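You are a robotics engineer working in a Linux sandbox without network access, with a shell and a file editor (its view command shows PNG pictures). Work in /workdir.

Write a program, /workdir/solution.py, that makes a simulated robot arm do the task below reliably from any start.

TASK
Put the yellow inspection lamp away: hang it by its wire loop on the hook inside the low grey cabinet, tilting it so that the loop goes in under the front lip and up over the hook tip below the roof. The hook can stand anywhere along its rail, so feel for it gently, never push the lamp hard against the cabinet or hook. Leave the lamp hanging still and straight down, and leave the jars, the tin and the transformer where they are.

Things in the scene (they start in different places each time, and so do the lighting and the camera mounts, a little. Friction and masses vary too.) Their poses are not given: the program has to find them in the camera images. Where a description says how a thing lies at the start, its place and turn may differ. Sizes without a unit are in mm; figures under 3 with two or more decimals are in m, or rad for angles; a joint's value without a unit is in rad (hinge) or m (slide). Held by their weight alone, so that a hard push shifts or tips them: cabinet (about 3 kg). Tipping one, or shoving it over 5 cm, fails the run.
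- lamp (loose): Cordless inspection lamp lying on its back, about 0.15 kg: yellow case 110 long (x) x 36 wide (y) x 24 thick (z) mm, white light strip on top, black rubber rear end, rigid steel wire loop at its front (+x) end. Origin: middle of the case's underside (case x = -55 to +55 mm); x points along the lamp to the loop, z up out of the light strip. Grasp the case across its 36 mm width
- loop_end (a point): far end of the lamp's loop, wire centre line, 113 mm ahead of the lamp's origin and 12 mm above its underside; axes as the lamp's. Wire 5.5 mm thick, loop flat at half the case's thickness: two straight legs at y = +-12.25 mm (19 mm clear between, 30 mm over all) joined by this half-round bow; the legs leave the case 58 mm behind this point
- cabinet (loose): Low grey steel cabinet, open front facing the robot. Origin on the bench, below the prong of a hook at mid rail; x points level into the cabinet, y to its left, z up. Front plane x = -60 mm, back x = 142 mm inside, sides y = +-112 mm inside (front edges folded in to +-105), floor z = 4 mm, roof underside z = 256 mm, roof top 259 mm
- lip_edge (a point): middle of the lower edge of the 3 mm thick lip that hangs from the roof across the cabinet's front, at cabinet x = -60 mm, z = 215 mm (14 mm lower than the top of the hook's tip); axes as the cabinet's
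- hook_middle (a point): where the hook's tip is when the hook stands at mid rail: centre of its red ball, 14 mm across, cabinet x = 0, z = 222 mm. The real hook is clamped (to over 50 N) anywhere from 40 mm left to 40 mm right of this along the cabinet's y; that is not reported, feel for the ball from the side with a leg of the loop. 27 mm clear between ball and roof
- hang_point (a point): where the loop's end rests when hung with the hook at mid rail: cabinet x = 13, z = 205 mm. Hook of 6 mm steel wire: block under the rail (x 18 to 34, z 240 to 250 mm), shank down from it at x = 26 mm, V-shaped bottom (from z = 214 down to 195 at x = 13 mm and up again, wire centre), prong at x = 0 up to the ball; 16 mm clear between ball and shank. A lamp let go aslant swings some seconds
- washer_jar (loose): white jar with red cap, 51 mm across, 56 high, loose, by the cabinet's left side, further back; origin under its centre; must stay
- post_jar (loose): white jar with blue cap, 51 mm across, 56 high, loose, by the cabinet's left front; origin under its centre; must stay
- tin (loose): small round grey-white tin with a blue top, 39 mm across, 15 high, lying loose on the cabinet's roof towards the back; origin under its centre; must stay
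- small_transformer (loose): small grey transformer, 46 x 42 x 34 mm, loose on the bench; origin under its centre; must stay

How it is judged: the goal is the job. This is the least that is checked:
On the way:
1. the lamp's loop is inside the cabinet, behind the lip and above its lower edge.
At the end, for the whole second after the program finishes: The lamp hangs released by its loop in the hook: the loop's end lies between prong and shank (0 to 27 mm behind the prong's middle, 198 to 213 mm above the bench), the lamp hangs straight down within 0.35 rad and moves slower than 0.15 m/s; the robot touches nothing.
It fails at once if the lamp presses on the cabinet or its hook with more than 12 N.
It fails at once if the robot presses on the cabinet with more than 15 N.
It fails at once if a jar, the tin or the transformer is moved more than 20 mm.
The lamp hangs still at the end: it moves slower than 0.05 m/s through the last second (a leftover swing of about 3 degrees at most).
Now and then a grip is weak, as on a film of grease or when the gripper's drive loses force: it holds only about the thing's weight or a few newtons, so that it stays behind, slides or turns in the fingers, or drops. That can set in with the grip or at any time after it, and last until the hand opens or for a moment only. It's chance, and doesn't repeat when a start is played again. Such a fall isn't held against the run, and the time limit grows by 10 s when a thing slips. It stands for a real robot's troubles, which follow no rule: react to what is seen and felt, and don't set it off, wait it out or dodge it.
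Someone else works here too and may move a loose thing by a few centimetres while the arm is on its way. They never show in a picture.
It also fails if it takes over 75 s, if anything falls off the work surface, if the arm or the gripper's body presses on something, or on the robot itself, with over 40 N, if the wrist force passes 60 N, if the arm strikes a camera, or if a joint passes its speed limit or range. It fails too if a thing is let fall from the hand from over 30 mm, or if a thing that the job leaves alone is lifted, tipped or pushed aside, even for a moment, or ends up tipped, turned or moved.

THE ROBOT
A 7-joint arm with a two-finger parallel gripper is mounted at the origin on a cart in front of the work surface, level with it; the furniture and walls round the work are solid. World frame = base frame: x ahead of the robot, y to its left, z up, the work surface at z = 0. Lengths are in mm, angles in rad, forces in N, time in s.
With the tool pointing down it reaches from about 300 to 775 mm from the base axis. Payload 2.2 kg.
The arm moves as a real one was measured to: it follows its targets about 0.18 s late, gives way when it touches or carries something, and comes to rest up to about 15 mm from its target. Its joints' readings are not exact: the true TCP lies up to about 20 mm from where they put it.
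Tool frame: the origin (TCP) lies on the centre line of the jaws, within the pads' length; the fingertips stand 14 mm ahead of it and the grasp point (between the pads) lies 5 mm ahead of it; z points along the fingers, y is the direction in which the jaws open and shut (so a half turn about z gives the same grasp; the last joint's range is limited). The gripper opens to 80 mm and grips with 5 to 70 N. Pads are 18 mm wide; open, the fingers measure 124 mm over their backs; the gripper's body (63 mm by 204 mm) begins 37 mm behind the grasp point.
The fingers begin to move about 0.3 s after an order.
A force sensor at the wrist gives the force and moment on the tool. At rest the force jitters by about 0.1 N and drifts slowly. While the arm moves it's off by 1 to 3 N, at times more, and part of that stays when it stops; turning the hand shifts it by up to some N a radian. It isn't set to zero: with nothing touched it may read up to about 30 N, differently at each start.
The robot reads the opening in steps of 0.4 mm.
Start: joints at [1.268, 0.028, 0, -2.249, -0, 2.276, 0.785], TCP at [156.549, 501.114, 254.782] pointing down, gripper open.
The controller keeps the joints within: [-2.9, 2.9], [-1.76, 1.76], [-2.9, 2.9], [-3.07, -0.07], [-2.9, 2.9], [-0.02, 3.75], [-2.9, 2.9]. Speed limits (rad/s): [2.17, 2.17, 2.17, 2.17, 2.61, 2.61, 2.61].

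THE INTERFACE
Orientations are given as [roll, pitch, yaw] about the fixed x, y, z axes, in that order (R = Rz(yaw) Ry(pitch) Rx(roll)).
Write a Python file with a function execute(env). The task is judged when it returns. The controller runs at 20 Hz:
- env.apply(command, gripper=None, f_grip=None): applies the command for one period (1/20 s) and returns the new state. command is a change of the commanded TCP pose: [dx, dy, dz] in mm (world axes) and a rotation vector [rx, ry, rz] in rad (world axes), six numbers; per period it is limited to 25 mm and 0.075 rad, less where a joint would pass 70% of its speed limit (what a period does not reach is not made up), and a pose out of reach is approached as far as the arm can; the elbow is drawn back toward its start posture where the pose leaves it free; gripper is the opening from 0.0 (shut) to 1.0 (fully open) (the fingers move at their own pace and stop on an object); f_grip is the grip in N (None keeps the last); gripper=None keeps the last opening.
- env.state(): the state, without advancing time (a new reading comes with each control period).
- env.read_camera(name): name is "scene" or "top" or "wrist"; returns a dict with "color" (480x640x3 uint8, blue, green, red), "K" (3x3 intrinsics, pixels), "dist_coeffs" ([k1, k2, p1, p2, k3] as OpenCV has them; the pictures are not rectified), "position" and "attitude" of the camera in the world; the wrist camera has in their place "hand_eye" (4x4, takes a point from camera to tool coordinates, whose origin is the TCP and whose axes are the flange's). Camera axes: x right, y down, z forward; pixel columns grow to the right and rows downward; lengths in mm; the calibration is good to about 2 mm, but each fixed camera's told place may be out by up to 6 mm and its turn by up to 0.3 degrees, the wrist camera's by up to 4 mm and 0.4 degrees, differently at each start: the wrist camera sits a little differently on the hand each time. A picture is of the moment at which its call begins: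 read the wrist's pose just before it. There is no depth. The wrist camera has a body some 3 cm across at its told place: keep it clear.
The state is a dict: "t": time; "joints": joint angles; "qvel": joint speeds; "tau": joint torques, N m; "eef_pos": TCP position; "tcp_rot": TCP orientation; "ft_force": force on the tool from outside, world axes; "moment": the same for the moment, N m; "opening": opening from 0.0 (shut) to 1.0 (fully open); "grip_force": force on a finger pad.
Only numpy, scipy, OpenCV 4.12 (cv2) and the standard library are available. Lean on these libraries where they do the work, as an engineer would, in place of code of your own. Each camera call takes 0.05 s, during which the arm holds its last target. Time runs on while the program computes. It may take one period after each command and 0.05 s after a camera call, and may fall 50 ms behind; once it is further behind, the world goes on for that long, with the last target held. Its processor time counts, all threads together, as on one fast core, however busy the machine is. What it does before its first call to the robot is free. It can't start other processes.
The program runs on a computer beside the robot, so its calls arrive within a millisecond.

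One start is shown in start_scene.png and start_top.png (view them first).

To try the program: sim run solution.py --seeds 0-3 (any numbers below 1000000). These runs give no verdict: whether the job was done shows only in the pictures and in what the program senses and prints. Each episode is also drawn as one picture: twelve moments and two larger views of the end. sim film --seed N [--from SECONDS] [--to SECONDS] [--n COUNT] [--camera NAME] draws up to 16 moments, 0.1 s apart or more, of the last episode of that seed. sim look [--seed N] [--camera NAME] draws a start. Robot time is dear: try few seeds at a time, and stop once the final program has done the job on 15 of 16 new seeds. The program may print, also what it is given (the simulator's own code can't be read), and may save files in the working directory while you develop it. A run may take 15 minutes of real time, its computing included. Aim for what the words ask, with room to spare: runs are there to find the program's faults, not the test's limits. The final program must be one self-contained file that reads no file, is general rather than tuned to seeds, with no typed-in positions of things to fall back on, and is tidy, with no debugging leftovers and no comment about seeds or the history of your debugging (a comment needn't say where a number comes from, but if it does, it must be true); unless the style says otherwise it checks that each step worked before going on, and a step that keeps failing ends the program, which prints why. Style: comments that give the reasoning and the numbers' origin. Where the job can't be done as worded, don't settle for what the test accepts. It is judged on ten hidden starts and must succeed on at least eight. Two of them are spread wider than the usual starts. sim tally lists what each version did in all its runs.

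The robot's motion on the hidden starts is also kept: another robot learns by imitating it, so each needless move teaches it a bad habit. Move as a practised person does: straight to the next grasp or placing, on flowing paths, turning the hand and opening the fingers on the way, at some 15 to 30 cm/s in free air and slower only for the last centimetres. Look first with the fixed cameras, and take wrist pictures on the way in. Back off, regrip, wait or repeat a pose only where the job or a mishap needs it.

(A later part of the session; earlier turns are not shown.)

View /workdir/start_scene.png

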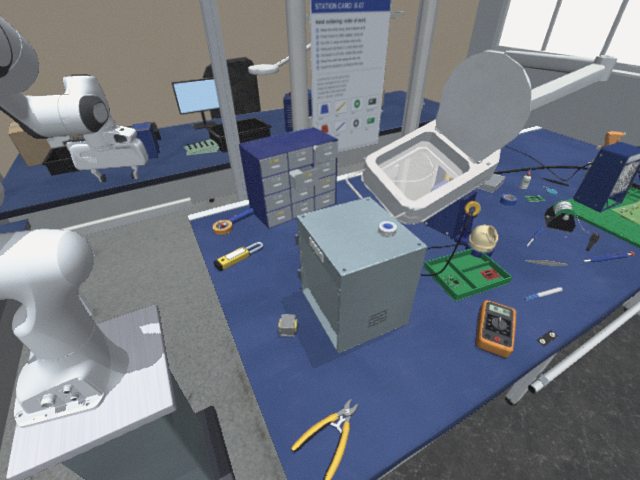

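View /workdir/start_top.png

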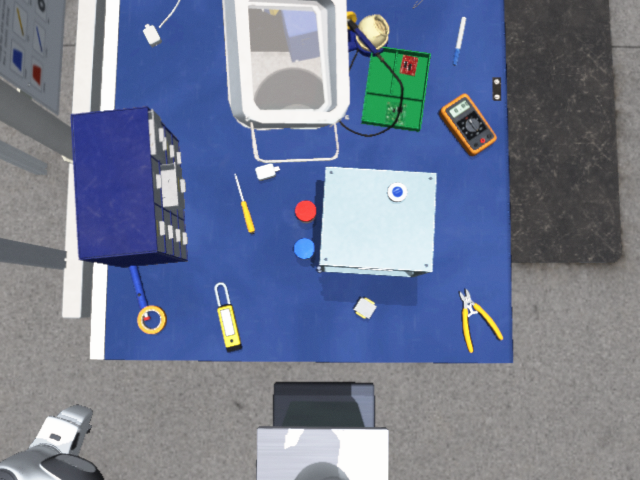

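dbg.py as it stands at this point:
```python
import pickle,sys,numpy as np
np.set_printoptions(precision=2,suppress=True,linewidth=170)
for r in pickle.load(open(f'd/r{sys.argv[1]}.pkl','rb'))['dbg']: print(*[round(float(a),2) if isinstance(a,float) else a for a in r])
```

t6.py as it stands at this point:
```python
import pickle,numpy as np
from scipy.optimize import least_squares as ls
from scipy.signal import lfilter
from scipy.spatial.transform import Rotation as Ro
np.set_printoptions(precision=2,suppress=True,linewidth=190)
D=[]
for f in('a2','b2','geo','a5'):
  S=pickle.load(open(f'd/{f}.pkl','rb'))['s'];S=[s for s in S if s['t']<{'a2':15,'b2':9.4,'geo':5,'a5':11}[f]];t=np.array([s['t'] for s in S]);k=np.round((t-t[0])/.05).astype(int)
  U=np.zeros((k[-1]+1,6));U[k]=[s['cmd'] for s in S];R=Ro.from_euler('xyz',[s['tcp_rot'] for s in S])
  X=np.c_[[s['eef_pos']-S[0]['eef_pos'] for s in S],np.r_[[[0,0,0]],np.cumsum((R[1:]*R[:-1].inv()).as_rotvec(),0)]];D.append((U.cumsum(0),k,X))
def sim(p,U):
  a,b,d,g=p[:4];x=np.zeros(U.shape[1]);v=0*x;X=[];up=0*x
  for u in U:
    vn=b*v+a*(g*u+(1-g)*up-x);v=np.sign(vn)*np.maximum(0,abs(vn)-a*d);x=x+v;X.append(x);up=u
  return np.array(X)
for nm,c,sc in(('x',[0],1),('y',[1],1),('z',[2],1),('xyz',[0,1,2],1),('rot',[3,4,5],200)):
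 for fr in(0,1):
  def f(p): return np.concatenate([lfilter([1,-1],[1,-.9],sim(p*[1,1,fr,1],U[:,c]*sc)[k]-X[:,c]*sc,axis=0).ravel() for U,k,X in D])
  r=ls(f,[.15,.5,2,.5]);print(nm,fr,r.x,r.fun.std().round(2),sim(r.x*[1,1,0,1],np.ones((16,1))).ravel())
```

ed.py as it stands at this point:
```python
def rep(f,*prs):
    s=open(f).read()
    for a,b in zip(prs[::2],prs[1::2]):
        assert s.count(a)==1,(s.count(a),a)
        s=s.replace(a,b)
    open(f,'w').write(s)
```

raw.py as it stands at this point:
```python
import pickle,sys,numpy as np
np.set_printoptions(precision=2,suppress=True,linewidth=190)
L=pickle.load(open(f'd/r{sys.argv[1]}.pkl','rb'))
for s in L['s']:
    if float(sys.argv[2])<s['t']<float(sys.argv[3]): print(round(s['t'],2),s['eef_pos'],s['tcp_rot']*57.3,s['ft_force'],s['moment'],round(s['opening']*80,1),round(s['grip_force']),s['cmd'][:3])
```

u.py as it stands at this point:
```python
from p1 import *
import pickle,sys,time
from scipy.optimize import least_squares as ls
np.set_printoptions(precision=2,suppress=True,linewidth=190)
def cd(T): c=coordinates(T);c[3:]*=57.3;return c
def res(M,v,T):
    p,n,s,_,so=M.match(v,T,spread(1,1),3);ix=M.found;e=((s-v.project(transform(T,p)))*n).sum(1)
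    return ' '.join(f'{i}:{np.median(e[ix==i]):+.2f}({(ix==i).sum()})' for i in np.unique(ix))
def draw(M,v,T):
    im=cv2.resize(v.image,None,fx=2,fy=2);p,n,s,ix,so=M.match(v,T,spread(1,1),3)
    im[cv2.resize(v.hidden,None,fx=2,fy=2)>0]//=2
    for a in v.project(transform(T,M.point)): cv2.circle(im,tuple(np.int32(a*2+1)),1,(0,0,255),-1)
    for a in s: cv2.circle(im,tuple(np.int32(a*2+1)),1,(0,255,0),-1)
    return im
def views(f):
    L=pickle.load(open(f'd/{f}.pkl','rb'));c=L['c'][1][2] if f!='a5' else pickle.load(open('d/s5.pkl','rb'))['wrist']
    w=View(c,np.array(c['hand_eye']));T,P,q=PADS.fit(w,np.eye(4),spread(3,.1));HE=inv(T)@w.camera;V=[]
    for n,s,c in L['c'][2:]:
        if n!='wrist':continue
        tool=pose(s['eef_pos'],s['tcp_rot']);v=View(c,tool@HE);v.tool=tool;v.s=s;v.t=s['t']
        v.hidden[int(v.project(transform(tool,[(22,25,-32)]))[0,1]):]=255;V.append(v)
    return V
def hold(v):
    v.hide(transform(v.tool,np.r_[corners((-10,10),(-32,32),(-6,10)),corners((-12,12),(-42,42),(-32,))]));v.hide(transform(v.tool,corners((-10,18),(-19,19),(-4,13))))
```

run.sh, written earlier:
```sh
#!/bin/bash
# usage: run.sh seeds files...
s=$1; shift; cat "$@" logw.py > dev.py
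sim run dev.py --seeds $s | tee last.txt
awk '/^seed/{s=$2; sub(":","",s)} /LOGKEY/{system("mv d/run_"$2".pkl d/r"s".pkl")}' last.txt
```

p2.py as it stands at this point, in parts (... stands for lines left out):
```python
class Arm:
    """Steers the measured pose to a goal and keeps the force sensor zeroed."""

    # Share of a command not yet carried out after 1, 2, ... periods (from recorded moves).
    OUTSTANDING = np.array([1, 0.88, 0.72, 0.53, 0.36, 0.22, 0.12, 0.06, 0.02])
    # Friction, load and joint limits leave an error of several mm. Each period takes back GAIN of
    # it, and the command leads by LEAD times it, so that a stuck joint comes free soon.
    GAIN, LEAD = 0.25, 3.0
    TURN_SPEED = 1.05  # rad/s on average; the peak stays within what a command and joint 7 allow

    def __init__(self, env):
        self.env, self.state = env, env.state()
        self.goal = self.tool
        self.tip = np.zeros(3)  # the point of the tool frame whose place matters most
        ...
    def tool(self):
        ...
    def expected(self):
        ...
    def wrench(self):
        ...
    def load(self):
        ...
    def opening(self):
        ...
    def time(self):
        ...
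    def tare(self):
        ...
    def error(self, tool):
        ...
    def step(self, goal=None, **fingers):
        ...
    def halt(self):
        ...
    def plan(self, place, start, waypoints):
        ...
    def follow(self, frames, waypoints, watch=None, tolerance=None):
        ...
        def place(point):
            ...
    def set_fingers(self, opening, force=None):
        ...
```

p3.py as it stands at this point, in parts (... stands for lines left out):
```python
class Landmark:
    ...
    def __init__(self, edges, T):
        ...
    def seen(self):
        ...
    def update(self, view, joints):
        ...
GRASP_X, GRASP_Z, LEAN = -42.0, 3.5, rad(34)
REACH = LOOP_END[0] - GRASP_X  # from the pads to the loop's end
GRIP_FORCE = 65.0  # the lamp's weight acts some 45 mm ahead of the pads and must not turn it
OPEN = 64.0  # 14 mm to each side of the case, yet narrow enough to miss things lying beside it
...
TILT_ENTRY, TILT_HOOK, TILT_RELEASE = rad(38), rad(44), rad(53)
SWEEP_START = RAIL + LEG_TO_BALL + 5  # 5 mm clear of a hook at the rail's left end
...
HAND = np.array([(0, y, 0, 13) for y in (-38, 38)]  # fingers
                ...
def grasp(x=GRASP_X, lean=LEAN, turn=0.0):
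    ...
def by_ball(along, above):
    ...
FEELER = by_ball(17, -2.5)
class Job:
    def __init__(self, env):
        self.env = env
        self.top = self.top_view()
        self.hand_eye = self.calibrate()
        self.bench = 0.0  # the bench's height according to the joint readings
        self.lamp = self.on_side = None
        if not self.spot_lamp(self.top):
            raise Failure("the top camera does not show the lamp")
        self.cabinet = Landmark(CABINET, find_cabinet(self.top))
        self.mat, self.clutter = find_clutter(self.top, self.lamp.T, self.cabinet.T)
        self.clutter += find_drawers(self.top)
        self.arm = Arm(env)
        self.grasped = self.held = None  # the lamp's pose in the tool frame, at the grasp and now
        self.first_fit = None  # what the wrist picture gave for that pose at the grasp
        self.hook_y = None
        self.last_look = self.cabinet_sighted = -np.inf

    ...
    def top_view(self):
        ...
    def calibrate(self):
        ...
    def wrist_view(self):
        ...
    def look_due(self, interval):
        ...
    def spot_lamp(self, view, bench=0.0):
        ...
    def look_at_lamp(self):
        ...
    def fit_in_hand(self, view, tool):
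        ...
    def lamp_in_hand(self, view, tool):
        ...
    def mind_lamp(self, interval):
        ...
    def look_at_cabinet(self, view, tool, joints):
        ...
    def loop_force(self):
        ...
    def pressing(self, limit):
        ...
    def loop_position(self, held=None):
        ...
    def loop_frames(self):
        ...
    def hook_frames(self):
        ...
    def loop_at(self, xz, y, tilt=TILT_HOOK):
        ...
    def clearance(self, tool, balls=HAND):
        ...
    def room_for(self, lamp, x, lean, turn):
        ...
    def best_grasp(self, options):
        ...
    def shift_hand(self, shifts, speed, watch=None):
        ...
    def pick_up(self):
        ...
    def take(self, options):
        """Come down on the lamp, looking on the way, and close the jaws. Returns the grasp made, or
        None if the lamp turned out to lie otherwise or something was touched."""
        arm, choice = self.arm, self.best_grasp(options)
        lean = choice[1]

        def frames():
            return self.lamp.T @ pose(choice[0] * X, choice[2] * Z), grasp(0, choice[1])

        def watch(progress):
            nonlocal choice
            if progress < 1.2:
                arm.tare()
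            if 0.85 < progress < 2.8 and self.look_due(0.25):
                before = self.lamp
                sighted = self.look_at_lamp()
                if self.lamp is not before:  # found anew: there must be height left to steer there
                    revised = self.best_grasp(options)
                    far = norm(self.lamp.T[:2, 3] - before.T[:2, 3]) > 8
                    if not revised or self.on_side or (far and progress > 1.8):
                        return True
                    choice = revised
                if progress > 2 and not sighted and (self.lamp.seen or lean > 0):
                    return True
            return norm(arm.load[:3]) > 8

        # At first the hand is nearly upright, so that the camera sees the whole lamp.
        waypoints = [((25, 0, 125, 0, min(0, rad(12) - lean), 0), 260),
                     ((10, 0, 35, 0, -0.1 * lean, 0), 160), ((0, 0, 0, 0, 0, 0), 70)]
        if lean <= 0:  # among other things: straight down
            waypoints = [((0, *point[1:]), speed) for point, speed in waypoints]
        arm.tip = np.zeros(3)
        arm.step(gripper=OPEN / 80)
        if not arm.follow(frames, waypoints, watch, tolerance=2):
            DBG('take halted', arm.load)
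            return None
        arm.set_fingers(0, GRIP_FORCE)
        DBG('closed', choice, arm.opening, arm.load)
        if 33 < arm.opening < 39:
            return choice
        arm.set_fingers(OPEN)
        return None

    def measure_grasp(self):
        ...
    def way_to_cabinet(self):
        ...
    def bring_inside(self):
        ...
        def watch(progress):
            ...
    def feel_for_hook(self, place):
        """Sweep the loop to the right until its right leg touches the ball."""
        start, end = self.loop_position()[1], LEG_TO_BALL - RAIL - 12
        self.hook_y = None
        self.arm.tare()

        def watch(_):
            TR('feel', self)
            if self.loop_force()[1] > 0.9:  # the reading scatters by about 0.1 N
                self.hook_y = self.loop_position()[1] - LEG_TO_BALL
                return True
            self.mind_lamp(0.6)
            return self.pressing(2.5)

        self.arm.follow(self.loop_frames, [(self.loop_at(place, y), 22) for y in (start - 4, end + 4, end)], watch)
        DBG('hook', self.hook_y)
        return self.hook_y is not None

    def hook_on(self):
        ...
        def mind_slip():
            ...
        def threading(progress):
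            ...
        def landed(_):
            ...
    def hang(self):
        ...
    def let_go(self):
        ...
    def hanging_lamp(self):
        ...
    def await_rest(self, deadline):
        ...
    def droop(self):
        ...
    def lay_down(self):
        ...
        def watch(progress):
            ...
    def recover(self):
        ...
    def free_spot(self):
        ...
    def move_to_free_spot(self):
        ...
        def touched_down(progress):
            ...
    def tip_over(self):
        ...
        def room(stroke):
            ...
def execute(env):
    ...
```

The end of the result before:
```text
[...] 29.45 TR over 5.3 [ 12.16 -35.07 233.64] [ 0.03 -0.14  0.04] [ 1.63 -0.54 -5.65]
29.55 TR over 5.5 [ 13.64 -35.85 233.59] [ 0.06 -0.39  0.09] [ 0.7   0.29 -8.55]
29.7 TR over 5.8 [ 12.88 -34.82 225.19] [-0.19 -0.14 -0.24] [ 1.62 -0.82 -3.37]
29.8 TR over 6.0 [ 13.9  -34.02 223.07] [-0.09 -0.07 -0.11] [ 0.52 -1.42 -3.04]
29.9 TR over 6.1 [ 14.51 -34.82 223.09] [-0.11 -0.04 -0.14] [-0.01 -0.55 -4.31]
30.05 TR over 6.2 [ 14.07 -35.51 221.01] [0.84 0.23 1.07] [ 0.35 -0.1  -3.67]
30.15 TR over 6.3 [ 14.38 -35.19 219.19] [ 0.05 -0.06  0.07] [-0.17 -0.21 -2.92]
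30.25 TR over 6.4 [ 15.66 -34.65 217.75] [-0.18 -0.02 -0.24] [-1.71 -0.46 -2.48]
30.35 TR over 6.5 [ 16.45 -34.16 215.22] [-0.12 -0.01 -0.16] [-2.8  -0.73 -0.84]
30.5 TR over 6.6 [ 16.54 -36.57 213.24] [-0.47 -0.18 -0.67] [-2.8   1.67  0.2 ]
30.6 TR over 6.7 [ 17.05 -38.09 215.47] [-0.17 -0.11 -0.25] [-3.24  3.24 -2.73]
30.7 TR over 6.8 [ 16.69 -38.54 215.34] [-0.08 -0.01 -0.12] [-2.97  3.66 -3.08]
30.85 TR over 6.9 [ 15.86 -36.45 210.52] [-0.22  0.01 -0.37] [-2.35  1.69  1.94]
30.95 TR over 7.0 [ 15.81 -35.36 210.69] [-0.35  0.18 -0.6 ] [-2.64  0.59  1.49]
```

```bash
cd /workdir; cp d/r5.pkl d/b5.pkl; python3 dbg.py 5 | grep 'swing\|seat' | awk '/^3/||/^4/' | awk 'NR%5==0||/True/' | head -50; cat > t6.py <<'E'
import pickle,numpy as np
from scipy.signal import butter,filtfilt
from scipy.spatial.transform import Rotation as Ro
np.set_printoptions(precision=2,suppress=True,linewidth=190)
S=[s for s in pickle.load(open('d/b5.pkl','rb'))['s'] if 8.5<s['t']<27];t=np.array([s['t'] for s in S]);k=np.round((t-t[0])/.05).astype(int)
U=np.zeros((k[-1]+1,6));U[k]=[s['cmd'] for s in S];R=Ro.from_euler('xyz',[s['tcp_rot'] for s in S])
X=np.c_[[s['eef_pos']-S[0]['eef_pos'] for s in S],(R*R[0].inv()).as_rotvec()]
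from scipy.interpolate import CubicSpline
from scipy.signal import csd
X=CubicSpline(k,X)(np.arange(len(U)));V=np.diff(X,axis=0,prepend=X[:1])
for c in range(6):
    f,a=csd(U[:,c],V[:,c],20,nperseg=50);H=a/csd(U[:,c],U[:,c],20,nperseg=50)[1];print(c,abs(H[1:8]),np.degrees(np.angle(H[1:8])).round())
print(f[1:8])
for i in range(0,len(U),12): print(round(t[0]+i*.05,2),(U.cumsum(0)-X)[i]*[1,1,1,57,57,57],S[np.searchsorted(k,i)]['joints'])
E
python3 t6.py
```

```text
31.2 TR seat [ 13.8  -38.67 212.83] [-0.04 -0.51 -0.08] [-0.13  3.48 -1.52]
31.45 TR seat [ 14.49 -34.01 211.88] [0.07 0.   0.12] [-1.48 -1.07 -2.58]
31.7 TR seat [ 13.18 -35.7  209.53] [ 0.22 -0.08  0.4 ] [ 0.04  0.4  -3.15]
32.0 seat True False [ 13.38 -34.52 208.23] [ 13.61 -34.46 208.04] -35.22
35.2 swing [  7.86 -36.04] [81.15  3.79]
35.7 swing [ 33.66 -37.15] [80.15  3.35]
36.2 swing [ 10.54 -36.44] [74.48  3.77]
36.7 swing [ -1.52 -35.88] [69.87  3.77]
37.2 swing [ 20.78 -37.19] [69.51  2.95]
37.7 swing [ 17.17 -37.25] [64.15  3.28]
38.2 swing [ -3.65 -36.29] [59.89  3.28]
38.7 swing [  6.15 -36.8 ] [54.28  2.59]
39.2 swing [ 18.49 -37.47] [53.06  2.24]
39.7 swing [  0.74 -36.93] [49.82  2.32]
40.2 swing [ -3.16 -36.66] [45.15  2.32]
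40.7 swing [ 12.02 -37.42] [44.11  1.74]
41.2 swing [  6.64 -37.48] [39.75  1.83]
41.7 swing [ -5.11 -36.92] [36.87  1.83]
42.2 swing [  2.51 -37.21] [31.93  1.66]
42.7 swing [  8.36 -37.73] [30.75  1.2 ]
43.2 swing [ -1.78 -37.51] [28.41  1.36]
43.7 swing [ -3.47 -37.24] [24.69  1.36]
44.2 swing [  4.46 -37.54] [22.5   1.05]
44.7 swing [  2.14 -37.71] [18.83  0.91]
45.2 swing [ -3.64 -37.43] [17.    0.94]
45.7 swing [ -0.96 -37.38] [12.74  0.77]
46.2 swing [  1.64 -37.67] [10.87  0.55]
46.7 swing [ -0.91 -37.66] [8.56 0.72]
47.2 swing [ -1.77 -37.47] [5.83 0.72]
47.7 swing [ -0.71 -37.57] [4.15 0.58]
0 [0.68 0.71 0.35 0.47 0.48 0.44 0.38] [ -59.  -67.  -81. -154. -149. -146. -138.]
1 [0.74 0.63 0.63 0.52 0.51 0.48 0.4 ] [ -33.  -57. -118. -150. -153. -152. -156.]
2 [0.9  1.01 0.72 0.58 0.49 0.43 0.31] [ -39.  -76. -129. -148. -154. -153. -147.]
3 [0.46 0.49 0.51 0.49 0.46 0.42 0.4 ] [ -94. -110. -131. -150. -153. -147. -142.]
4 [0.95 0.79 0.68 0.64 0.5  0.42 0.39] [ -34.  -46.  -63.  -97. -134. -140. -137.]
5 [0.57 0.65 0.61 0.48 0.43 0.43 0.38] [-136. -150. -153. -156. -152. -148. -138.]
[0.4 0.8 1.2 1.6 2.  2.4 2.8]
8.55 [ 3.64 -0.95  2.51 -0.09 -0.25 -0.1 ] [-0.25  0.28 -0.16 -2.39  0.14  2.84 -2.75]
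9.15 [-4.24  2.79 10.66 -1.04 -0.71  0.19] [-0.26  0.28 -0.14 -2.33  0.14  2.81 -2.74]
9.75 [-5.    8.97  5.89 -0.95 -0.87  0.48] [-0.28  0.28 -0.13 -2.32  0.11  2.8  -2.73]
10.35 [-12.23 -12.02   3.49  -1.33  -0.3   -0.09] [-0.32  0.28 -0.1  -2.32  0.1   2.8  -2.73]
10.95 [-29.46   2.81   5.83  -1.76  -0.69  -0.42] [-0.34  0.28 -0.08 -2.32  0.08  2.8  -2.71]
11.55 [-12.38   3.15   7.5   -0.83  -0.56   2.06] [-0.37  0.23 -0.08 -2.38  0.07  2.81 -2.73]
12.15 [ 3.78  9.55 -3.97 -0.54 -0.16  1.73] [-0.41  0.23 -0.06 -2.36  0.07  2.8  -2.75]
12.75 [-0.25 -1.1  -5.16 -1.03  0.13 -0.55] [-0.42  0.27 -0.05 -2.32  0.07  2.8  -2.75]
13.35 [ -7.77   3.93 -11.97  -0.85  -0.24  -0.15] [-0.42  0.31 -0.05 -2.3   0.07  2.81 -2.74]
13.95 [-11.18   3.37  -9.62  -0.76  -3.2    1.18] [-0.52  0.37  0.07 -2.3   0.1   2.93 -2.77]
14.55 [-8.87  6.29  2.1  -1.41 -1.46  1.67] [-0.67  0.42  0.21 -2.31  0.11  3.05 -2.81]
15.15 [-11.66   4.87  -6.78  -1.38  -0.35   1.58] [-0.68  0.42  0.22 -2.32  0.11  3.07 -2.82]
15.75 [-6.8   1.02 -5.12 -2.29 -0.83  1.81] [-0.68  0.44  0.22 -2.32  0.11  3.08 -2.82]
16.35 [-3.64  0.45 -3.61 -1.86 -0.61  1.67] [-0.67  0.45  0.22 -2.32  0.11  3.09 -2.82]
16.95 [-4.29 -0.19  0.74 -1.97 -0.72  1.38] [-0.67  0.46  0.22 -2.31  0.11  3.09 -2.82]
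17.55 [-9.02  2.6   7.45 -1.62 -0.04  1.34] [-0.67  0.45  0.22 -2.31  0.11  3.09 -2.82]
18.15 [-14.69   6.53   7.02  -0.99   0.52   0.94] [-0.67  0.44  0.22 -2.31  0.11  3.08 -2.82]
18.75 [-12.38   5.4   22.84  -1.85   1.74  -1.25] [-0.57  0.36  0.1  -2.31  0.01  2.9  -2.74]
19.35 [-14.23   9.66   5.97  -0.27   0.59  -0.53] [-0.51  0.3   0.04 -2.3  -0.02  2.81 -2.68]
19.95 [-25.68   7.22   8.11  -0.4   -0.77  -0.62] [-0.51  0.26  0.04 -2.33 -0.02  2.79 -2.68]
20.55 [-11.43  16.47   6.71  -0.8   -1.02  -1.12] [-0.5   0.23  0.04 -2.38 -0.02  2.81 -2.67]
21.15 [-10.45   0.22 -10.27  -1.5   -0.56  -0.61] [-0.46  0.24  0.04 -2.38 -0.02  2.82 -2.63]
21.75 [-15.31  12.34 -15.89  -1.54  -0.82  -0.03] [-0.46  0.27  0.02 -2.41 -0.02  2.87 -2.63]
22.35 [ 0.57 11.11 11.44 -0.65  0.72  0.73] [-0.43  0.29  0.01 -2.41 -0.03  2.91 -2.61]
22.95 [-3.39  4.75  9.36 -0.92 -0.57 -0.73] [-0.42  0.27  0.01 -2.35 -0.03  2.82 -2.6 ]
23.55 [-13.65  -1.26  -0.94  -0.19   0.32  -0.14] [-0.42  0.27  0.01 -2.33 -0.03  2.81 -2.6 ]
24.15 [-1.97  0.87 -1.09 -0.18 -0.39  1.9 ] [-0.44  0.27  0.01 -2.33 -0.02  2.8  -2.62]
24.75 [-5.85 -0.85 -3.83  0.32 -0.07  1.07] [-0.46  0.28  0.01 -2.31 -0.01  2.8  -2.66]
25.35 [-12.51 -11.28  -4.83  -0.13  -0.03   0.41] [-0.48  0.29  0.02 -2.29  0.01  2.78 -2.7 ]
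25.95 [-4.19 -9.12  4.97 -0.85 -1.01  1.52] [-0.52  0.3   0.02 -2.28  0.02  2.78 -2.73]
26.55 [-2.52  7.27 -3.69  0.08 -0.39  1.45] [-0.55  0.31  0.03 -2.26  0.02  2.77 -2.77]
```

```bash
cd /workdir; python3 - <<'E'
from ed import rep
rep('p2.py','GAIN, LEAD = 0.25, 3.0','GAIN, LEAD = 0.25, 1.2')
rep('p3.py','''            if self.loop_force()[1] > 0.9:  # the reading scatters by about 0.1 N
                self.hook_y = self.loop_position()[1] - LEG_TO_BALL
                return True
            self.mind_lamp(0.6)
''','''            # The arm's own jolts can read as 0.5 N or so, but unlike a touch they do not last.
            side.append(self.loop_force()[1])
            if min(side[-2:]) > 0.7 or side[-1] > 2:
                self.hook_y = self.loop_position()[1] - LEG_TO_BALL
                return True
            if side[-1] < 0.7:
                self.mind_lamp(0.6)
''','''        self.hook_y = None
        self.arm.tare()
''','''        self.hook_y, side = None, [0.0]
        self.arm.tare()
''')
E
cat > summ.py <<'E'
import pickle,sys,numpy as np
np.set_printoptions(precision=1,suppress=True,linewidth=200)
for k in sys.argv[1:]:
    L=pickle.load(open(f'd/r{k}.pkl','rb'));D=L['dbg'];print('==',k)
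    g=lambda n:[r for r in D if r[1]==n];tr=lambda n:[r for r in g('TR') if r[2].startswith(n)]
    for r in g('rooms'):print('  rooms',round(r[0],1),r[2])
    for r in g('take halted'):print('  halted',r)
    for r in g('grasp'):print('  grasp',round(r[0],1),r[2],r[3],'pads',g('pads')[0][2][:3],round(g('pads')[0][3],2),'lamp sup',np.round([x[3] for x in g('lamp')],2).tolist())
    if g('cab'):
        C=g('cab');P=np.array([r[3] for r in tr('in')]);T=np.array([r[0] for r in tr('in')]);m=(P[:,0]>-66)&(P[:,0]<-50)&(P[:,1]<100)
        if m.any():
            c=[r for r in C if r[0]<T[m][0]-.2];e=[r for r in C if r[0]<=T[-1]][-1]
            print('  cab',e[2],'err at lip',(c[-1][2]-e[2])[:3] if c else None,'z at lip',P[m,2].max().round(1),'sup min',np.sort([r[3] for r in C])[:3].round(2).tolist(),'held max',max(r[2] for r in g('held')).round(1))
    for n in('in','feel','over','seat'):
        R=tr(n)
        if R:
            F=np.array([r[4] for r in R]);P=np.array([r[3] for r in R]);print(f'  {n} t {R[0][0]:.1f}-{R[-1][0]:.1f} F',abs(F).max(0),end='')
            if n=='feel':print(' pre',F[:-3,1].max(initial=0).round(2),'xz',P[:,[0,2]].min(0),P[:,[0,2]].max(0),end='')
            if n=='over':
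                m=np.array([float(r[2][5:])>2.3 for r in R])
                if m.any():print(' late',abs(F[m]).max(0),'ball',np.hypot(P[m,0],P[m,2]-222).min().round(1),'max',P[m][:,[0,2]].max(0),end='')
    print()
    for r in g('seat'):print('  hook',[None if x[2] is None else round(float(x[2]),1) for x in g('hook')],'seat',*r[2:6],round(r[6],1),'end',g('swing')[-1][2:] if g('swing') else None)
    Q=np.array([s['joints'] for s in L['s']]);print('  q',Q.min(0).round(2).tolist(),Q.max(0).round(2).tolist())
E
./run.sh 0-1 p1.py p2.py p3.py;./run.sh 3-4 p1.py p2.py p3.py; python3 summ.py 0 1 3 4
```

```text
seed 0: ran (29.6 s)
  peaks (forces smoothed over 0.04 s; joint_speed as a share of its limit): {'wrist_N': 20.0, 'joint_speed': 0.66}
  printed:
    Mishap: the lamp has left the fingers; taking it again.
    Mishap: the lamp has left the fingers; taking it again.
    Stopped: the lamp could not be grasped.
    LOGKEY 487550
seed 1: ran (15.26 s, 0.06 s of it while the program computed)
  peaks (forces smoothed over 0.04 s; joint_speed as a share of its limit): {'wrist_N': 20.05, 'joint_speed': 0.66}
  printed:
    Stopped: the lamp could not be grasped.
    LOGKEY 487327
seed 0 drawn, picture: /workdir/pics/film_16_0.png
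seed 1 drawn, picture: /workdir/pics/film_16_1.png
2 run
seed 3: ran (38.08 s, 0.07 s of it while the program computed)
  peaks (forces smoothed over 0.04 s; joint_speed as a share of its limit): {'wrist_N': 2.62, 'joint_speed': 0.65}; upsets: ['lamp was moved 25 mm at 1.5 s']
  printed:
    The lamp hangs still on the hook.
    LOGKEY 488849
seed 4: ran (34.55 s)
  peaks (forces smoothed over 0.04 s; joint_speed as a share of its limit): {'wrist_N': 2.63, 'joint_speed': 0.64}
  printed:
    The lamp hangs still on the hook.
    LOGKEY 489517
seed 3 drawn, picture: /workdir/pics/film_18_3.png
seed 4 drawn, picture: /workdir/pics/film_18_4.png
2 run
== 0
  halted (23.35, 'take halted', array([-7.6, -3.5,  2.2,  0. ,  0.4,  0.4]))
  halted (24.25, 'take halted', array([ 9.2,  2.6,  3.1,  0.2, -0.3, -0.3]))
  halted (25.35, 'take halted', array([-8.5, -4. ,  2.5, -0. ,  0.4,  0.4]))
  halted (26.3, 'take halted', array([ 7.4,  2.6,  0.9,  0. , -0.2, -0.1]))
  halted (27.4, 'take halted', array([-8.3, -3.5,  2.8, -0. ,  0.4,  0.4]))
  halted (28.3, 'take halted', array([ 9. ,  4.3,  2.7,  0.3, -0.5, -0.4]))
  grasp 5.2 [-1.7 -0.  -0.  -0.  -0.   0. ] [-1.8  0.  -0.8  0.  -0.  -0. ] pads [-0.7  1.2 -1.5] 0.97 lamp sup [0.94, 0.97, 1.0, 0.98, 1.0, 1.0, 1.0, 0.92, 1.0, 1.0, 1.0, 1.0, 0.95, 0.99, 1.0, 1.0, 1.0, 0.96, 0.94, 0.97, 1.0, 1.0, 1.0, 0.99, 0.94, 0.96, 1.0, 1.0, 1.0, 0.93]
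  grasp 14.9 [-0.8  0.  -0.9 -0.   0.1  0. ] [-1.1  0.1 -1.7  0.   0.1 -0. ] pads [-0.7  1.2 -1.5] 0.97 lamp sup [0.94, 0.97, 1.0, 0.98, 1.0, 1.0, 1.0, 0.92, 1.0, 1.0, 1.0, 1.0, 0.95, 0.99, 1.0, 1.0, 1.0, 0.96, 0.94, 0.97, 1.0, 1.0, 1.0, 0.99, 0.94, 0.96, 1.0, 1.0, 1.0, 0.93]
  in t 5.3-15.6 F [0.6 0.4 0.1]
  q [0.42, -0.02, -0.26, -2.38, -0.0, 1.53, -2.27] [1.27, 0.76, 0.2, -1.74, 0.16, 2.36, 0.79]
== 1
  halted (3.9, 'take halted', array([-9.1, -0.5,  1.3,  0. ,  0.2,  0.3]))
  halted (6.4, 'take halted', array([-8.3, -0.9,  0.9, -0.1,  0.4,  0.6]))
  halted (7.55, 'take halted', array([ 6.8, -0.9,  2. ,  0. , -0.3, -0.2]))
  halted (9.2, 'take halted', array([-8. , -0.9,  2. ,  0. ,  0.4,  0.5]))
  halted (11.5, 'take halted', array([-8.4, -1.6,  1. ,  0. ,  0.4,  0.6]))
  halted (13.9, 'take halted', array([-8.4, -1.2,  0.3, -0.1,  0.3,  0.7]))

  q [0.33, -0.0, -0.24, -2.37, -0.0, 1.99, -2.07] [1.27, 0.73, 0.12, -1.81, 0.3, 2.37, 0.79]
== 3
  grasp 5.1 [-1.1 -0.  -0.8 -0.  -0.3 -0. ] [-1.3  0.8 -1.4  0.  -0.3  0. ] pads [ 1.6  0.  -1.8] 1.0 lamp sup [0.95, 0.98, 0.96, 0.99, 1.0, 1.0, 1.0, 0.97, 0.98, 1.0, 1.0, 1.0, 1.0]
  grasp 8.8 [-0.5 -0.  -0.7 -0.   0.1 -0. ] [-0.6  0.5 -2.1  0.   0.1 -0. ] pads [ 1.6  0.  -1.8] 1.0 lamp sup [0.95, 0.98, 0.96, 0.99, 1.0, 1.0, 1.0, 0.97, 0.98, 1.0, 1.0, 1.0, 1.0]
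  cab [ 662.6 -169.8   15.4   -0.8   -1.6   -1.9] err at lip [ 2.   2.9 -0.4] z at lip 200.5 sup min [0.87, 0.9, 0.9] held max 1.0
  in t 8.9-13.4 F [0.7 0.5 0.4]  feel t 13.5-17.4 F [0.1 1.6 0.1] pre 0.07 xz [ 12.3 230.8] [ 14.4 232.4]  over t 17.5-21.3 F [0.6 1.3 0.8] late [0.6 0.2 0.8] ball 10.2 max [ 18.6 242.2]  seat t 21.4-22.2 F [0.8 0.2 1.4]
  hook [-32.6] seat True False [ 13.8 -32.4 208.5] [ 13.6 -32.4 208.5] -32.6 end (array([  2.8, -34. ], dtype=float32), array([3.1, 0.5], dtype=float32))
  q [-0.7, -0.05, -0.29, -2.65, -0.04, 2.08, -2.81] [1.27, 0.64, 0.35, -1.99, 0.37, 3.06, 0.79]
== 4
  grasp 5.7 [-1.2 -0.   0.6 -0.  -0.  -0. ] [-1.2  0.5 -0.1  0.  -0.  -0. ] pads [ 1.8 -0.1  2.8] 0.97 lamp sup [0.99, 0.96, 1.0, 1.0, 1.0, 0.94, 0.98]
  cab [ 620.9 -314.1   15.2   -1.    -1.4  -11.9] err at lip [ 1.7  4.3 -0.1] z at lip 199.9 sup min [0.84, 0.85, 0.85] held max 0.5
  in t 5.7-10.8 F [0.7 0.7 0.4]  feel t 10.8-12.9 F [0.1 1.8 0.1] pre 0.11 xz [ 13.  230.7] [ 14.7 232.1]  over t 13.0-16.9 F [0.5 1.3 0.6] late [0.5 0.2 0.6] ball 10.1 max [ 18.6 242.1]  seat t 16.9-17.8 F [0.6 0.2 1.1]
  hook [8.3] seat True False [ 13.7   8.6 208.1] [ 13.8   8.6 208. ] 8.3 end (array([4.1, 7.4], dtype=float32), array([2.4, 0.4], dtype=float32))
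  q [-0.79, -0.08, -0.39, -2.69, -0.06, 2.06, -2.8] [1.27, 0.64, 0.28, -2.0, 0.22, 3.05, 0.79]
```

View /workdir/pics/film_16_0.png

View /workdir/pics/film_16_1.png

```bash
cd /workdir; python3 raw.py 0 4.9 6.3; python3 dbg.py 0 | grep -v TR | head -50;  python3 raw.py 1 3.4 4.1; python3 dbg.py 3 | head -20; cat > t8.py <<'E'
from u import *
for k in sys.argv[1:]:
    c=pickle.load(open(f'd/r{k}.pkl','rb'))['c'][0][2];t=View(c,pose(c['position'],c['attitude']));l=find_lamp(t)[0];C=find_cabinet(t);print(k,cd(l),cd(C))
    for b in find_clutter(t,l,C)[1]+find_drawers(t): print('   ',cd(b[0])[[0,1,5]],np.array(b[2]))
    print(transform(b[0],corners(*list(zip(*b[1:]))[:2],(0,))).round())
E
python3 t8.py 0 1
```

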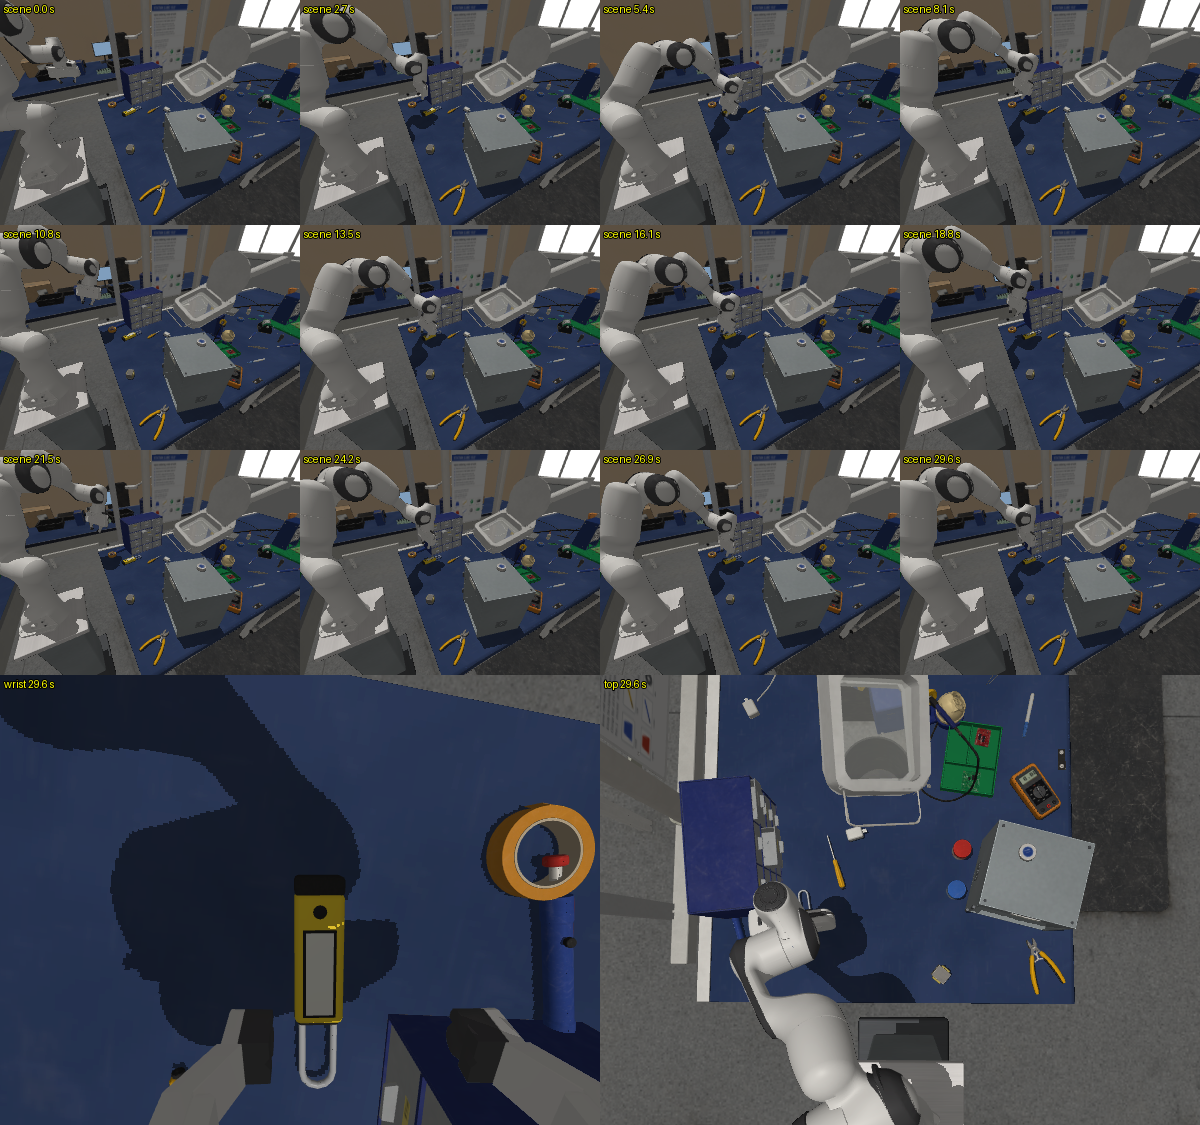

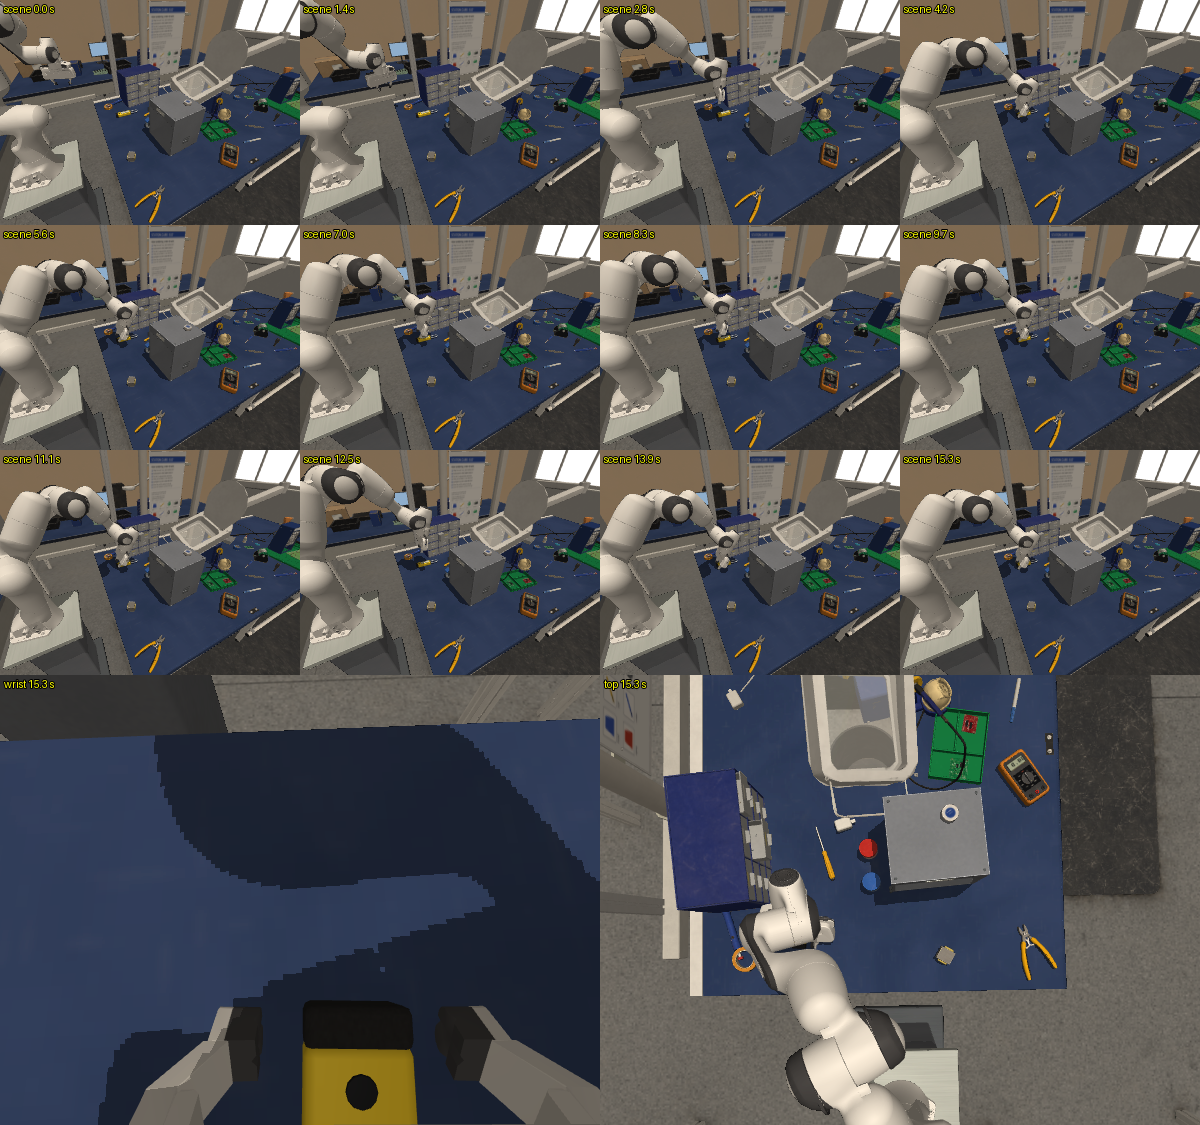

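```text
4.95 [477.7  243.47  26.47] [ 179.6   -33.23 -165.62] [ 0.07  1.75 -6.59] [ 0.27 -0.99 -0.03] 53.1 0 [-0.18 -0.11  0.03]
5.0 [477.76 243.25  26.45] [ 179.63  -33.23 -165.55] [ 0.04  1.44 -6.42] [ 0.27 -0.99 -0.03] 48.3 0 [-0.19 -0.04  0.02]
5.05 [477.8  243.01  26.42] [ 179.66  -33.24 -165.49] [-0.03  1.45 -6.33] [ 0.25 -0.99 -0.02] 43.5 0 [-0.23 -0.05 -0.01]
5.1 [477.83 242.85  26.39] [ 179.66  -33.24 -165.43] [-0.21  1.06 -6.61] [ 0.16 -1.01  0.03] 38.3 1 [-0.2  -0.03 -0.01]
5.15 [477.92 242.66  26.4 ] [ 179.66  -33.24 -165.38] [-0.21  1.48 -6.8 ] [ 0.27 -1.04 -0.01] 35.4 65 [-0.19 -0.12  0.01]
5.2 [477.9  242.61  26.38] [ 179.64  -33.25 -165.33] [ 0.14  1.49 -5.37] [ 0.24 -0.93 -0.05] 35.4 65 [-0.26 -0.05 -0.04]
5.3 [477.82 242.55  26.32] [ 179.61  -33.27 -165.23] [ 0.34  1.66 -4.2 ] [ 0.2  -0.81 -0.06] 35.4 65 [-0.66 -0.57  1.97]
5.35 [477.9  242.4   26.35] [ 179.62  -33.26 -165.21] [-0.13  1.84 -5.81] [ 0.27 -0.93 -0.06] 35.8 15 [-0.64  0.17  3.19]
5.4 [477.88 242.37  26.31] [ 179.63  -33.27 -165.16] [-0.14  1.8  -6.07] [ 0.25 -0.94 -0.06] 35.8 8 [-1.02  0.34  4.61]
5.45 [477.92 242.37  26.43] [ 179.66  -33.25 -165.13] [-0.32  1.11 -7.05] [ 0.22 -1.04 -0.02] 35.8 7 [-1.13  0.19  6.04]
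5.55 [478.71 243.04  28.27] [ 179.74  -33.06 -165.13] [-0.25  1.57 -6.63] [ 0.22 -1.03 -0.01] 35.8 7 [-2.26  0.16 11.24]
5.6 [479.57 243.79  30.5 ] [ 179.75  -32.84 -165.13] [-0.18  1.66 -7.59] [ 0.24 -1.1  -0.02] 35.8 7 [-1.39  0.11  6.86]
5.65 [480.09 244.52  33.97] [ 179.77  -32.58 -165.18] [-0.39  1.29 -7.59] [ 0.24 -1.1  -0.01] 35.8 7 [-1.54  0.01  7.3 ]
5.7 [480.35 245.23  39.03] [ 179.78  -32.25 -165.21] [ 0.38  0.91 -7.49] [ 0.24 -1.1  -0.01] 35.8 7 [-1.49 -0.03  7.3 ]
5.8 [480.07 246.43  52.96] [ 179.75  -31.4  -165.23] [ 0.62  1.4  -6.05] [ 0.28 -0.94 -0.04] 25.8 0 [-1.27 -0.29 10.21]
5.85 [479.76 247.    60.61] [ 179.71  -30.94 -165.23] [ 0.4   1.3  -6.95] [ 0.28 -0.96 -0.03] 15.9 0 [  9.05   2.37 -23.18]
5.9 [479.5  247.55  67.63] [ 179.63  -30.51 -165.17] [-0.82 -0.29 -3.42] [ 0.2  -0.75 -0.02] 6.3 0 [-1.48 -0.81 -2.06]
5.95 [479.95 248.36  72.01] [ 179.51  -30.23 -165.07] [ 0.92  1.72 -3.83] [ 0.26 -0.8  -0.03] 2.2 0 [-0.01 -0.19 -1.81]
6.0 [480.28 248.61  72.94] [ 179.46  -30.15 -165.05] [ 0.89  2.43 -4.77] [ 0.3  -0.9  -0.06] 0.7 0 [-0.19 -0.32 -1.61]
6.05 [479.63 248.06  71.74] [ 179.49  -30.29 -165.07] [ 0.09  1.87 -5.59] [ 0.27 -0.9  -0.04] 0.4 0 [-0.15 -0.26 -1.72]
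6.1 [478.55 247.14  69.35] [ 179.56  -30.56 -165.1 ] [ 0.28  2.22 -5.84] [ 0.26 -0.91 -0.04] 0.4 0 [ 0.26 -0.01 -1.67]
6.15 [477.44 246.19  66.47] [ 179.62  -30.86 -165.14] [-0.14  1.89 -5.62] [ 0.25 -0.93 -0.03] 0.4 0 [ 0.71  0.27 -1.44]
6.2 [476.2  245.14  63.37] [ 179.68  -31.19 -165.19] [ 0.17  1.35 -6.09] [ 0.26 -0.96 -0.02] 2.6 0 [ 1.01  0.48 -1.07]
6.25 [475.01 244.25  60.49] [ 179.72  -31.5  -165.23] [-0.63  1.29 -6.52] [ 0.26 -0.96 -0.04] 6.6 0 [ 1.32  0.73 -0.42]
0.1 pads [-0.73  1.24 -1.51  0.07 -0.   -0.07] 0.97
2.55 lamp [516.98 252.39  21.97  -0.41  -1.22  13.97] 0.94 [0.54 0.1  0.94]
2.8 lamp [516.47 251.59  22.04  -0.44  -1.12  14.04] 0.97 [0.28 0.11 0.6 ]
3.05 lamp [516.35 250.97  21.61  -0.41  -1.1   14.13] 1.0 [0.2  0.12 0.51]
3.3 lamp [516.09 250.82  21.2   -0.56  -1.01  14.22] 0.98 [0.17 0.1  0.46]
3.55 lamp [515.59 250.81  20.5   -0.5   -1.    14.25] 1.0 [0.15 0.13 0.72]
3.8 lamp [515.   250.84  19.65  -0.45  -0.91  14.27] 1.0 [0.11 0.13 0.64]
4.05 lamp [514.6  250.73  19.18  -0.4   -0.8   14.29] 1.0 [0.09 0.14 0.57]
5.2 closed (-42.0, np.float64(0.5934119456780721), 0) 35.39 [ 0.12  0.07  1.25 -0.02  0.06 -0.02]
5.25 grasp [-1.73 -0.   -0.05 -0.   -0.05  0.  ] [-1.84  0.03 -0.77  0.   -0.04 -0.  ] [-1.78  0.24 -1.96  0.    0.76 -0.01]
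5.5 held 0.85 [-0.11  0.39 -0.44  0.    0.15  0.  ]
5.75 held 7.56 [-2.55  0.99  1.44  0.   -2.82  0.  ]
12.7 lamp [518.03 256.57  22.01  -0.11  -0.79  12.68] 0.92 [0.27 0.16 0.68]
12.95 lamp [517.31 256.59  21.59  -0.33  -0.91  12.72] 1.0 [0.22 0.12 0.53]
13.2 lamp [516.87 256.58  20.61  -0.31  -1.01  12.73] 1.0 [0.19 0.15 0.71]
13.45 lamp [516.48 256.35  19.63  -0.27  -0.96  12.75] 1.0 [0.14 0.15 0.71]
13.7 lamp [516.02 256.23  19.22  -0.19  -0.84  12.76] 1.0 [0.1  0.15 0.62]
14.85 closed (-42.0, np.float64(0.5934119456780721), 0) 35.39 [ 0.32 -0.24  0.43 -0.03 -0.05  0.02]
14.9 grasp [-0.8   0.   -0.88 -0.    0.05  0.  ] [-1.09  0.14 -1.74  0.    0.06 -0.  ] [-1.03  0.3  -3.07  0.    0.85 -0.  ]
15.15 held 0.94 [ 0.03  0.34 -0.52  0.    0.18  0.  ]
15.4 held 7.7 [-0.05 -0.87 -2.43 -0.    2.65  0.01]
22.4 lamp [521.8  267.52  22.04  -0.02  -0.68  10.15] 0.95 [0.27 0.16 0.67]
22.65 lamp [521.15 267.57  21.75  -0.13  -0.8   10.21] 0.99 [0.22 0.11 0.52]
22.9 lamp [520.66 267.45  20.93  -0.16  -0.92  10.2 ] 1.0 [0.2  0.14 0.72]
23.15 lamp [520.38 267.3   19.81  -0.18  -0.92  10.23] 1.0 [0.14 0.15 0.71]
23.35 take halted [-7.57 -3.48  2.18  0.    0.4   0.4 ]
23.95 lamp [521.21 267.17  20.54  -0.18  -0.93  10.21] 1.0 [0.14 0.13 0.7 ]
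24.2 lamp [521.86 266.16  20.94  -0.23  -0.89  10.17] 0.96 [0.16 0.1  0.52]
24.25 take halted [ 9.21  2.61  3.11  0.16 -0.3  -0.32]
24.45 lamp [521.97 266.35  20.94  -0.28  -0.86  10.18] 0.94 [0.15 0.09 0.44]
24.7 lamp [521.46 266.71  21.1   -0.23  -0.87  10.2 ] 0.97 [0.15 0.09 0.4 ]
24.95 lamp [520.8  267.21  20.48  -0.21  -0.91  10.2 ] 1.0 [0.16 0.13 0.59]
25.2 lamp [520.35 267.19  19.4   -0.18  -0.88  10.21] 1.0 [0.13 0.14 0.61]
25.35 take halted [-8.54 -3.99  2.51 -0.02  0.38  0.42]
25.9 lamp [521.14 267.3   20.    -0.2   -0.92  10.22] 1.0 [0.13 0.12 0.58]
26.15 lamp [521.86 266.25  20.63  -0.26  -0.88  10.19] 0.99 [0.16 0.1  0.46]
26.3 take halted [ 7.43  2.61  0.92  0.   -0.2  -0.12]
26.5 lamp [521.67 266.65  20.82  -0.28  -0.85  10.21] 0.94 [0.14 0.09 0.39]
26.75 lamp [521.28 266.59  20.84  -0.29  -0.84  10.24] 0.96 [0.14 0.09 0.38]
27.0 lamp [520.76 267.15  20.13  -0.26  -0.87  10.23] 1.0 [0.16 0.12 0.58]
27.25 lamp [520.31 267.22  19.3   -0.24  -0.86  10.23] 1.0 [0.13 0.15 0.6 ]
27.4 take halted [-8.27 -3.5   2.76 -0.01  0.44  0.4 ]
28.0 lamp [521.2  267.18  20.12  -0.25  -0.87  10.23] 1.0 [0.13 0.12 0.6 ]
28.25 lamp [521.88 266.16  20.86  -0.27  -0.83  10.2 ] 0.93 [0.16 0.1  0.48]
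28.3 take halted [ 9.    4.33  2.73  0.25 -0.45 -0.41]
3.45 [468.21 267.28  65.39] [-179.28  -28.79  178.04] [-4.89 -3.   -0.88] [-0.08 -0.33  0.46] 64.2 0 [-0.29  0.06 -3.45]
3.5 [467.1  267.74  60.07] [-179.32  -29.52  178.15] [-5.61 -3.06 -2.25] [-0.08 -0.33  0.49] 64.2 0 [-0.19 -0.05 -3.2 ]
3.6 [465.46 268.81  52.3 ] [-179.39  -30.55  178.27] [-6.13 -3.59 -2.4 ] [-0.07 -0.27  0.54] 64.2 0 [-0.11 -0.36 -4.85]
3.65 [464.82 269.21  49.71] [-179.43  -30.92  178.32] [-6.7  -3.5  -1.71] [-0.07 -0.24  0.58] 64.2 0 [-0.17 -0.27 -3.13]
3.7 [464.26 269.54  47.62] [-179.49  -31.25  178.33] [-7.13 -3.67 -1.48] [-0.06 -0.21  0.6 ] 64.2 0 [ 0.02 -0.31 -3.09]
3.75 [463.73 269.76  45.65] [-179.55  -31.57  178.33] [-6.39 -3.07 -0.66] [-0.05 -0.18  0.62] 64.2 0 [ 0.   -0.32 -3.03]
3.85 [462.82 270.03  41.54] [-179.7   -32.12  178.31] [-7.61 -2.93 -0.93] [-0.03 -0.15  0.66] 64.2 0 [-0.15 -0.53 -4.41]
3.9 [462.49 269.96  39.43] [-179.75  -32.34  178.29] [-8.54 -3.19 -0.25] [-0.04 -0.14  0.67] 64.2 0 [-3.17  2.02 10.95]
3.95 [462.17 269.95  37.55] [-179.8   -32.52  178.26] [-6.79 -3.69 -2.65] [-0.09 -0.34  0.56] 64.2 0 [ 0.88 -0.33 -0.67]
4.0 [461.93 270.05  36.66] [-179.87  -32.64  178.26] [-5.84 -3.47 -3.58] [-0.25 -0.4   0.52] 64.2 0 [ 1.33 -0.33  2.94]
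4.05 [461.83 270.18  36.52] [-179.95  -32.69  178.27] [-5.87 -3.05 -4.66] [-0.34 -0.4   0.51] 64.2 0 [ 0.94 -0.08  7.44]
0.1 pads [ 1.62  0.01 -1.81  0.03 -0.   -0.04] 1.0
2.45 lamp [431.43 294.72  21.03  -0.07  -0.88   8.8 ] 0.95 [0.39 0.15 0.76]
2.7 lamp [431.36 294.06  20.24   0.11  -0.96   8.87] 0.98 [0.26 0.14 0.62]
2.95 lamp [431.5  293.54  20.     0.07  -0.86   8.9 ] 0.96 [0.21 0.11 0.54]
3.2 lamp [431.31 293.07  19.96  -0.06  -0.78   8.94] 0.99 [0.18 0.09 0.46]
3.45 lamp [430.93 292.6   19.2   -0.02  -0.78   8.95] 1.0 [0.15 0.12 0.68]
3.7 lamp [430.47 292.29  18.52   0.04  -0.69   8.96] 1.0 [0.1  0.13 0.6 ]
3.95 lamp [430.19 291.97  18.62   0.06  -0.67   8.97] 1.0 [0.09 0.13 0.55]
5.05 closed (-42.0, np.float64(0.5934119456780721), -0.15) 36.5 [-0.23  0.15  0.15 -0.03  0.08 -0.01]
5.1 grasp [-1.15 -0.   -0.82 -0.   -0.27 -0.  ] [-1.27  0.79 -1.39  0.   -0.27  0.  ] False
6.55 lamp [432.43 292.79  20.11   0.02  -0.63   8.43] 0.97 [0.12 0.11 0.77]
6.8 lamp [433.07 293.4   19.88  -0.05  -0.6    8.14] 0.98 [0.17 0.1  0.49]
7.05 lamp [432.48 293.98  19.48   0.    -0.65   8.13] 1.0 [0.18 0.12 0.62]
7.3 lamp [431.93 293.85  18.17   0.02  -0.65   8.14] 1.0 [0.16 0.16 0.67]
7.55 lamp [431.38 293.39  17.52   0.06  -0.6    8.13] 1.0 [0.11 0.15 0.59]
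7.8 lamp [431.22 293.15  17.32   0.08  -0.55   8.14] 1.0 [0.09 0.14 0.55]
8.8 closed (-42.0, np.float64(0.5934119456780721), 0) 35.39 [ 0.23  0.13 -0.41 -0.08 -0.02  0.02]
8.85 grasp [-0.54 -0.   -0.72 -0.    0.09 -0.  ] [-0.6   0.47 -2.11  0.    0.1  -0.  ] [-0.63  0.64 -3.4   0.    0.99 -0.  ]
8.9 TR in 0.1 [-131.54  470.93   13.04] [-0.11  0.09 -0.01] [-0.92  0.02  1.39]
8.95 TR in 0.2 [-131.53  470.92   13.04] [0.22 0.06 0.04] [-1.57  0.06  5.05]
0 [506.43 253.01  12.     0.     0.    13.13] [ 601.08 -288.02    0.      0.      0.    -14.  ]
    [393.55 -93.18  45.14] [26.52 26.52 34.  ]
    [422.47 433.02  46.08] [16.05 16.05 56.  ]
    [ 442.95 -355.74   70.72] [23.6 23.6 34. ]
    [ 627.82 -132.29   89.76] [20.22 20.22 56.  ]
    [ 732.12 -149.81   89.69] [29.12 29.12 56.  ]
    [782.27 139.09  18.81] [31.27 31.27 34.  ]
    [1058.4   769.14    3.13] [28.65 28.65 56.  ]
    [1134.1   439.84   27.27] [30.63 30.63 34.  ]
    [702.02 468.18   5.71] [151.91  45.3  278.  ]
[[555. 408.   0.]
 [546. 498.   0.]
 [858. 438.   0.]
 [849. 528.   0.]]
1 [487.29 275.28  12.     0.     0.    -3.46] [652.91 -88.25   0.     0.     0.     4.5 ]
    [416.24 437.21  70.86] [18.57 18.57 56.  ]
    [ 407.2  -119.81   62.02] [26.82 26.82 34.  ]
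    [ 435.76 -347.29   70.47] [24.76 24.76 34.  ]
    [612.21  78.41  89.11] [21.33 21.33 56.  ]
    [698.77  83.01  89.04] [31.13 31.13 56.  ]
    [773.97 146.65  17.52] [32.21 32.21 34.  ]
    [1123.98  447.29   28.41] [31.73 31.73 34.  ]
    [692.47 475.89   5.91] [151.3   42.63 278.  ]
[[546. 418.   0.]
 [538. 503.   0.]
 [847. 449.   0.]
 [839. 534.   0.]]
Traceback (most recent call last):
  File "/workdir/dbg.py", line 3, in <module>
    for r in pickle.load(open(f'd/r{sys.argv[1]}.pkl','rb'))['dbg']: print(*[round(float(a),2) if isinstance(a,float) else a for a in r])
                                                                     ~~~~~^^^^^^^^^^^^^^^^^^^^^^^^^^^^^^^^^^^^^^^^^^^^^^^^^^^^^^^^^^^^^^^
BrokenPipeError: [Errno 32] Broken pipe
```

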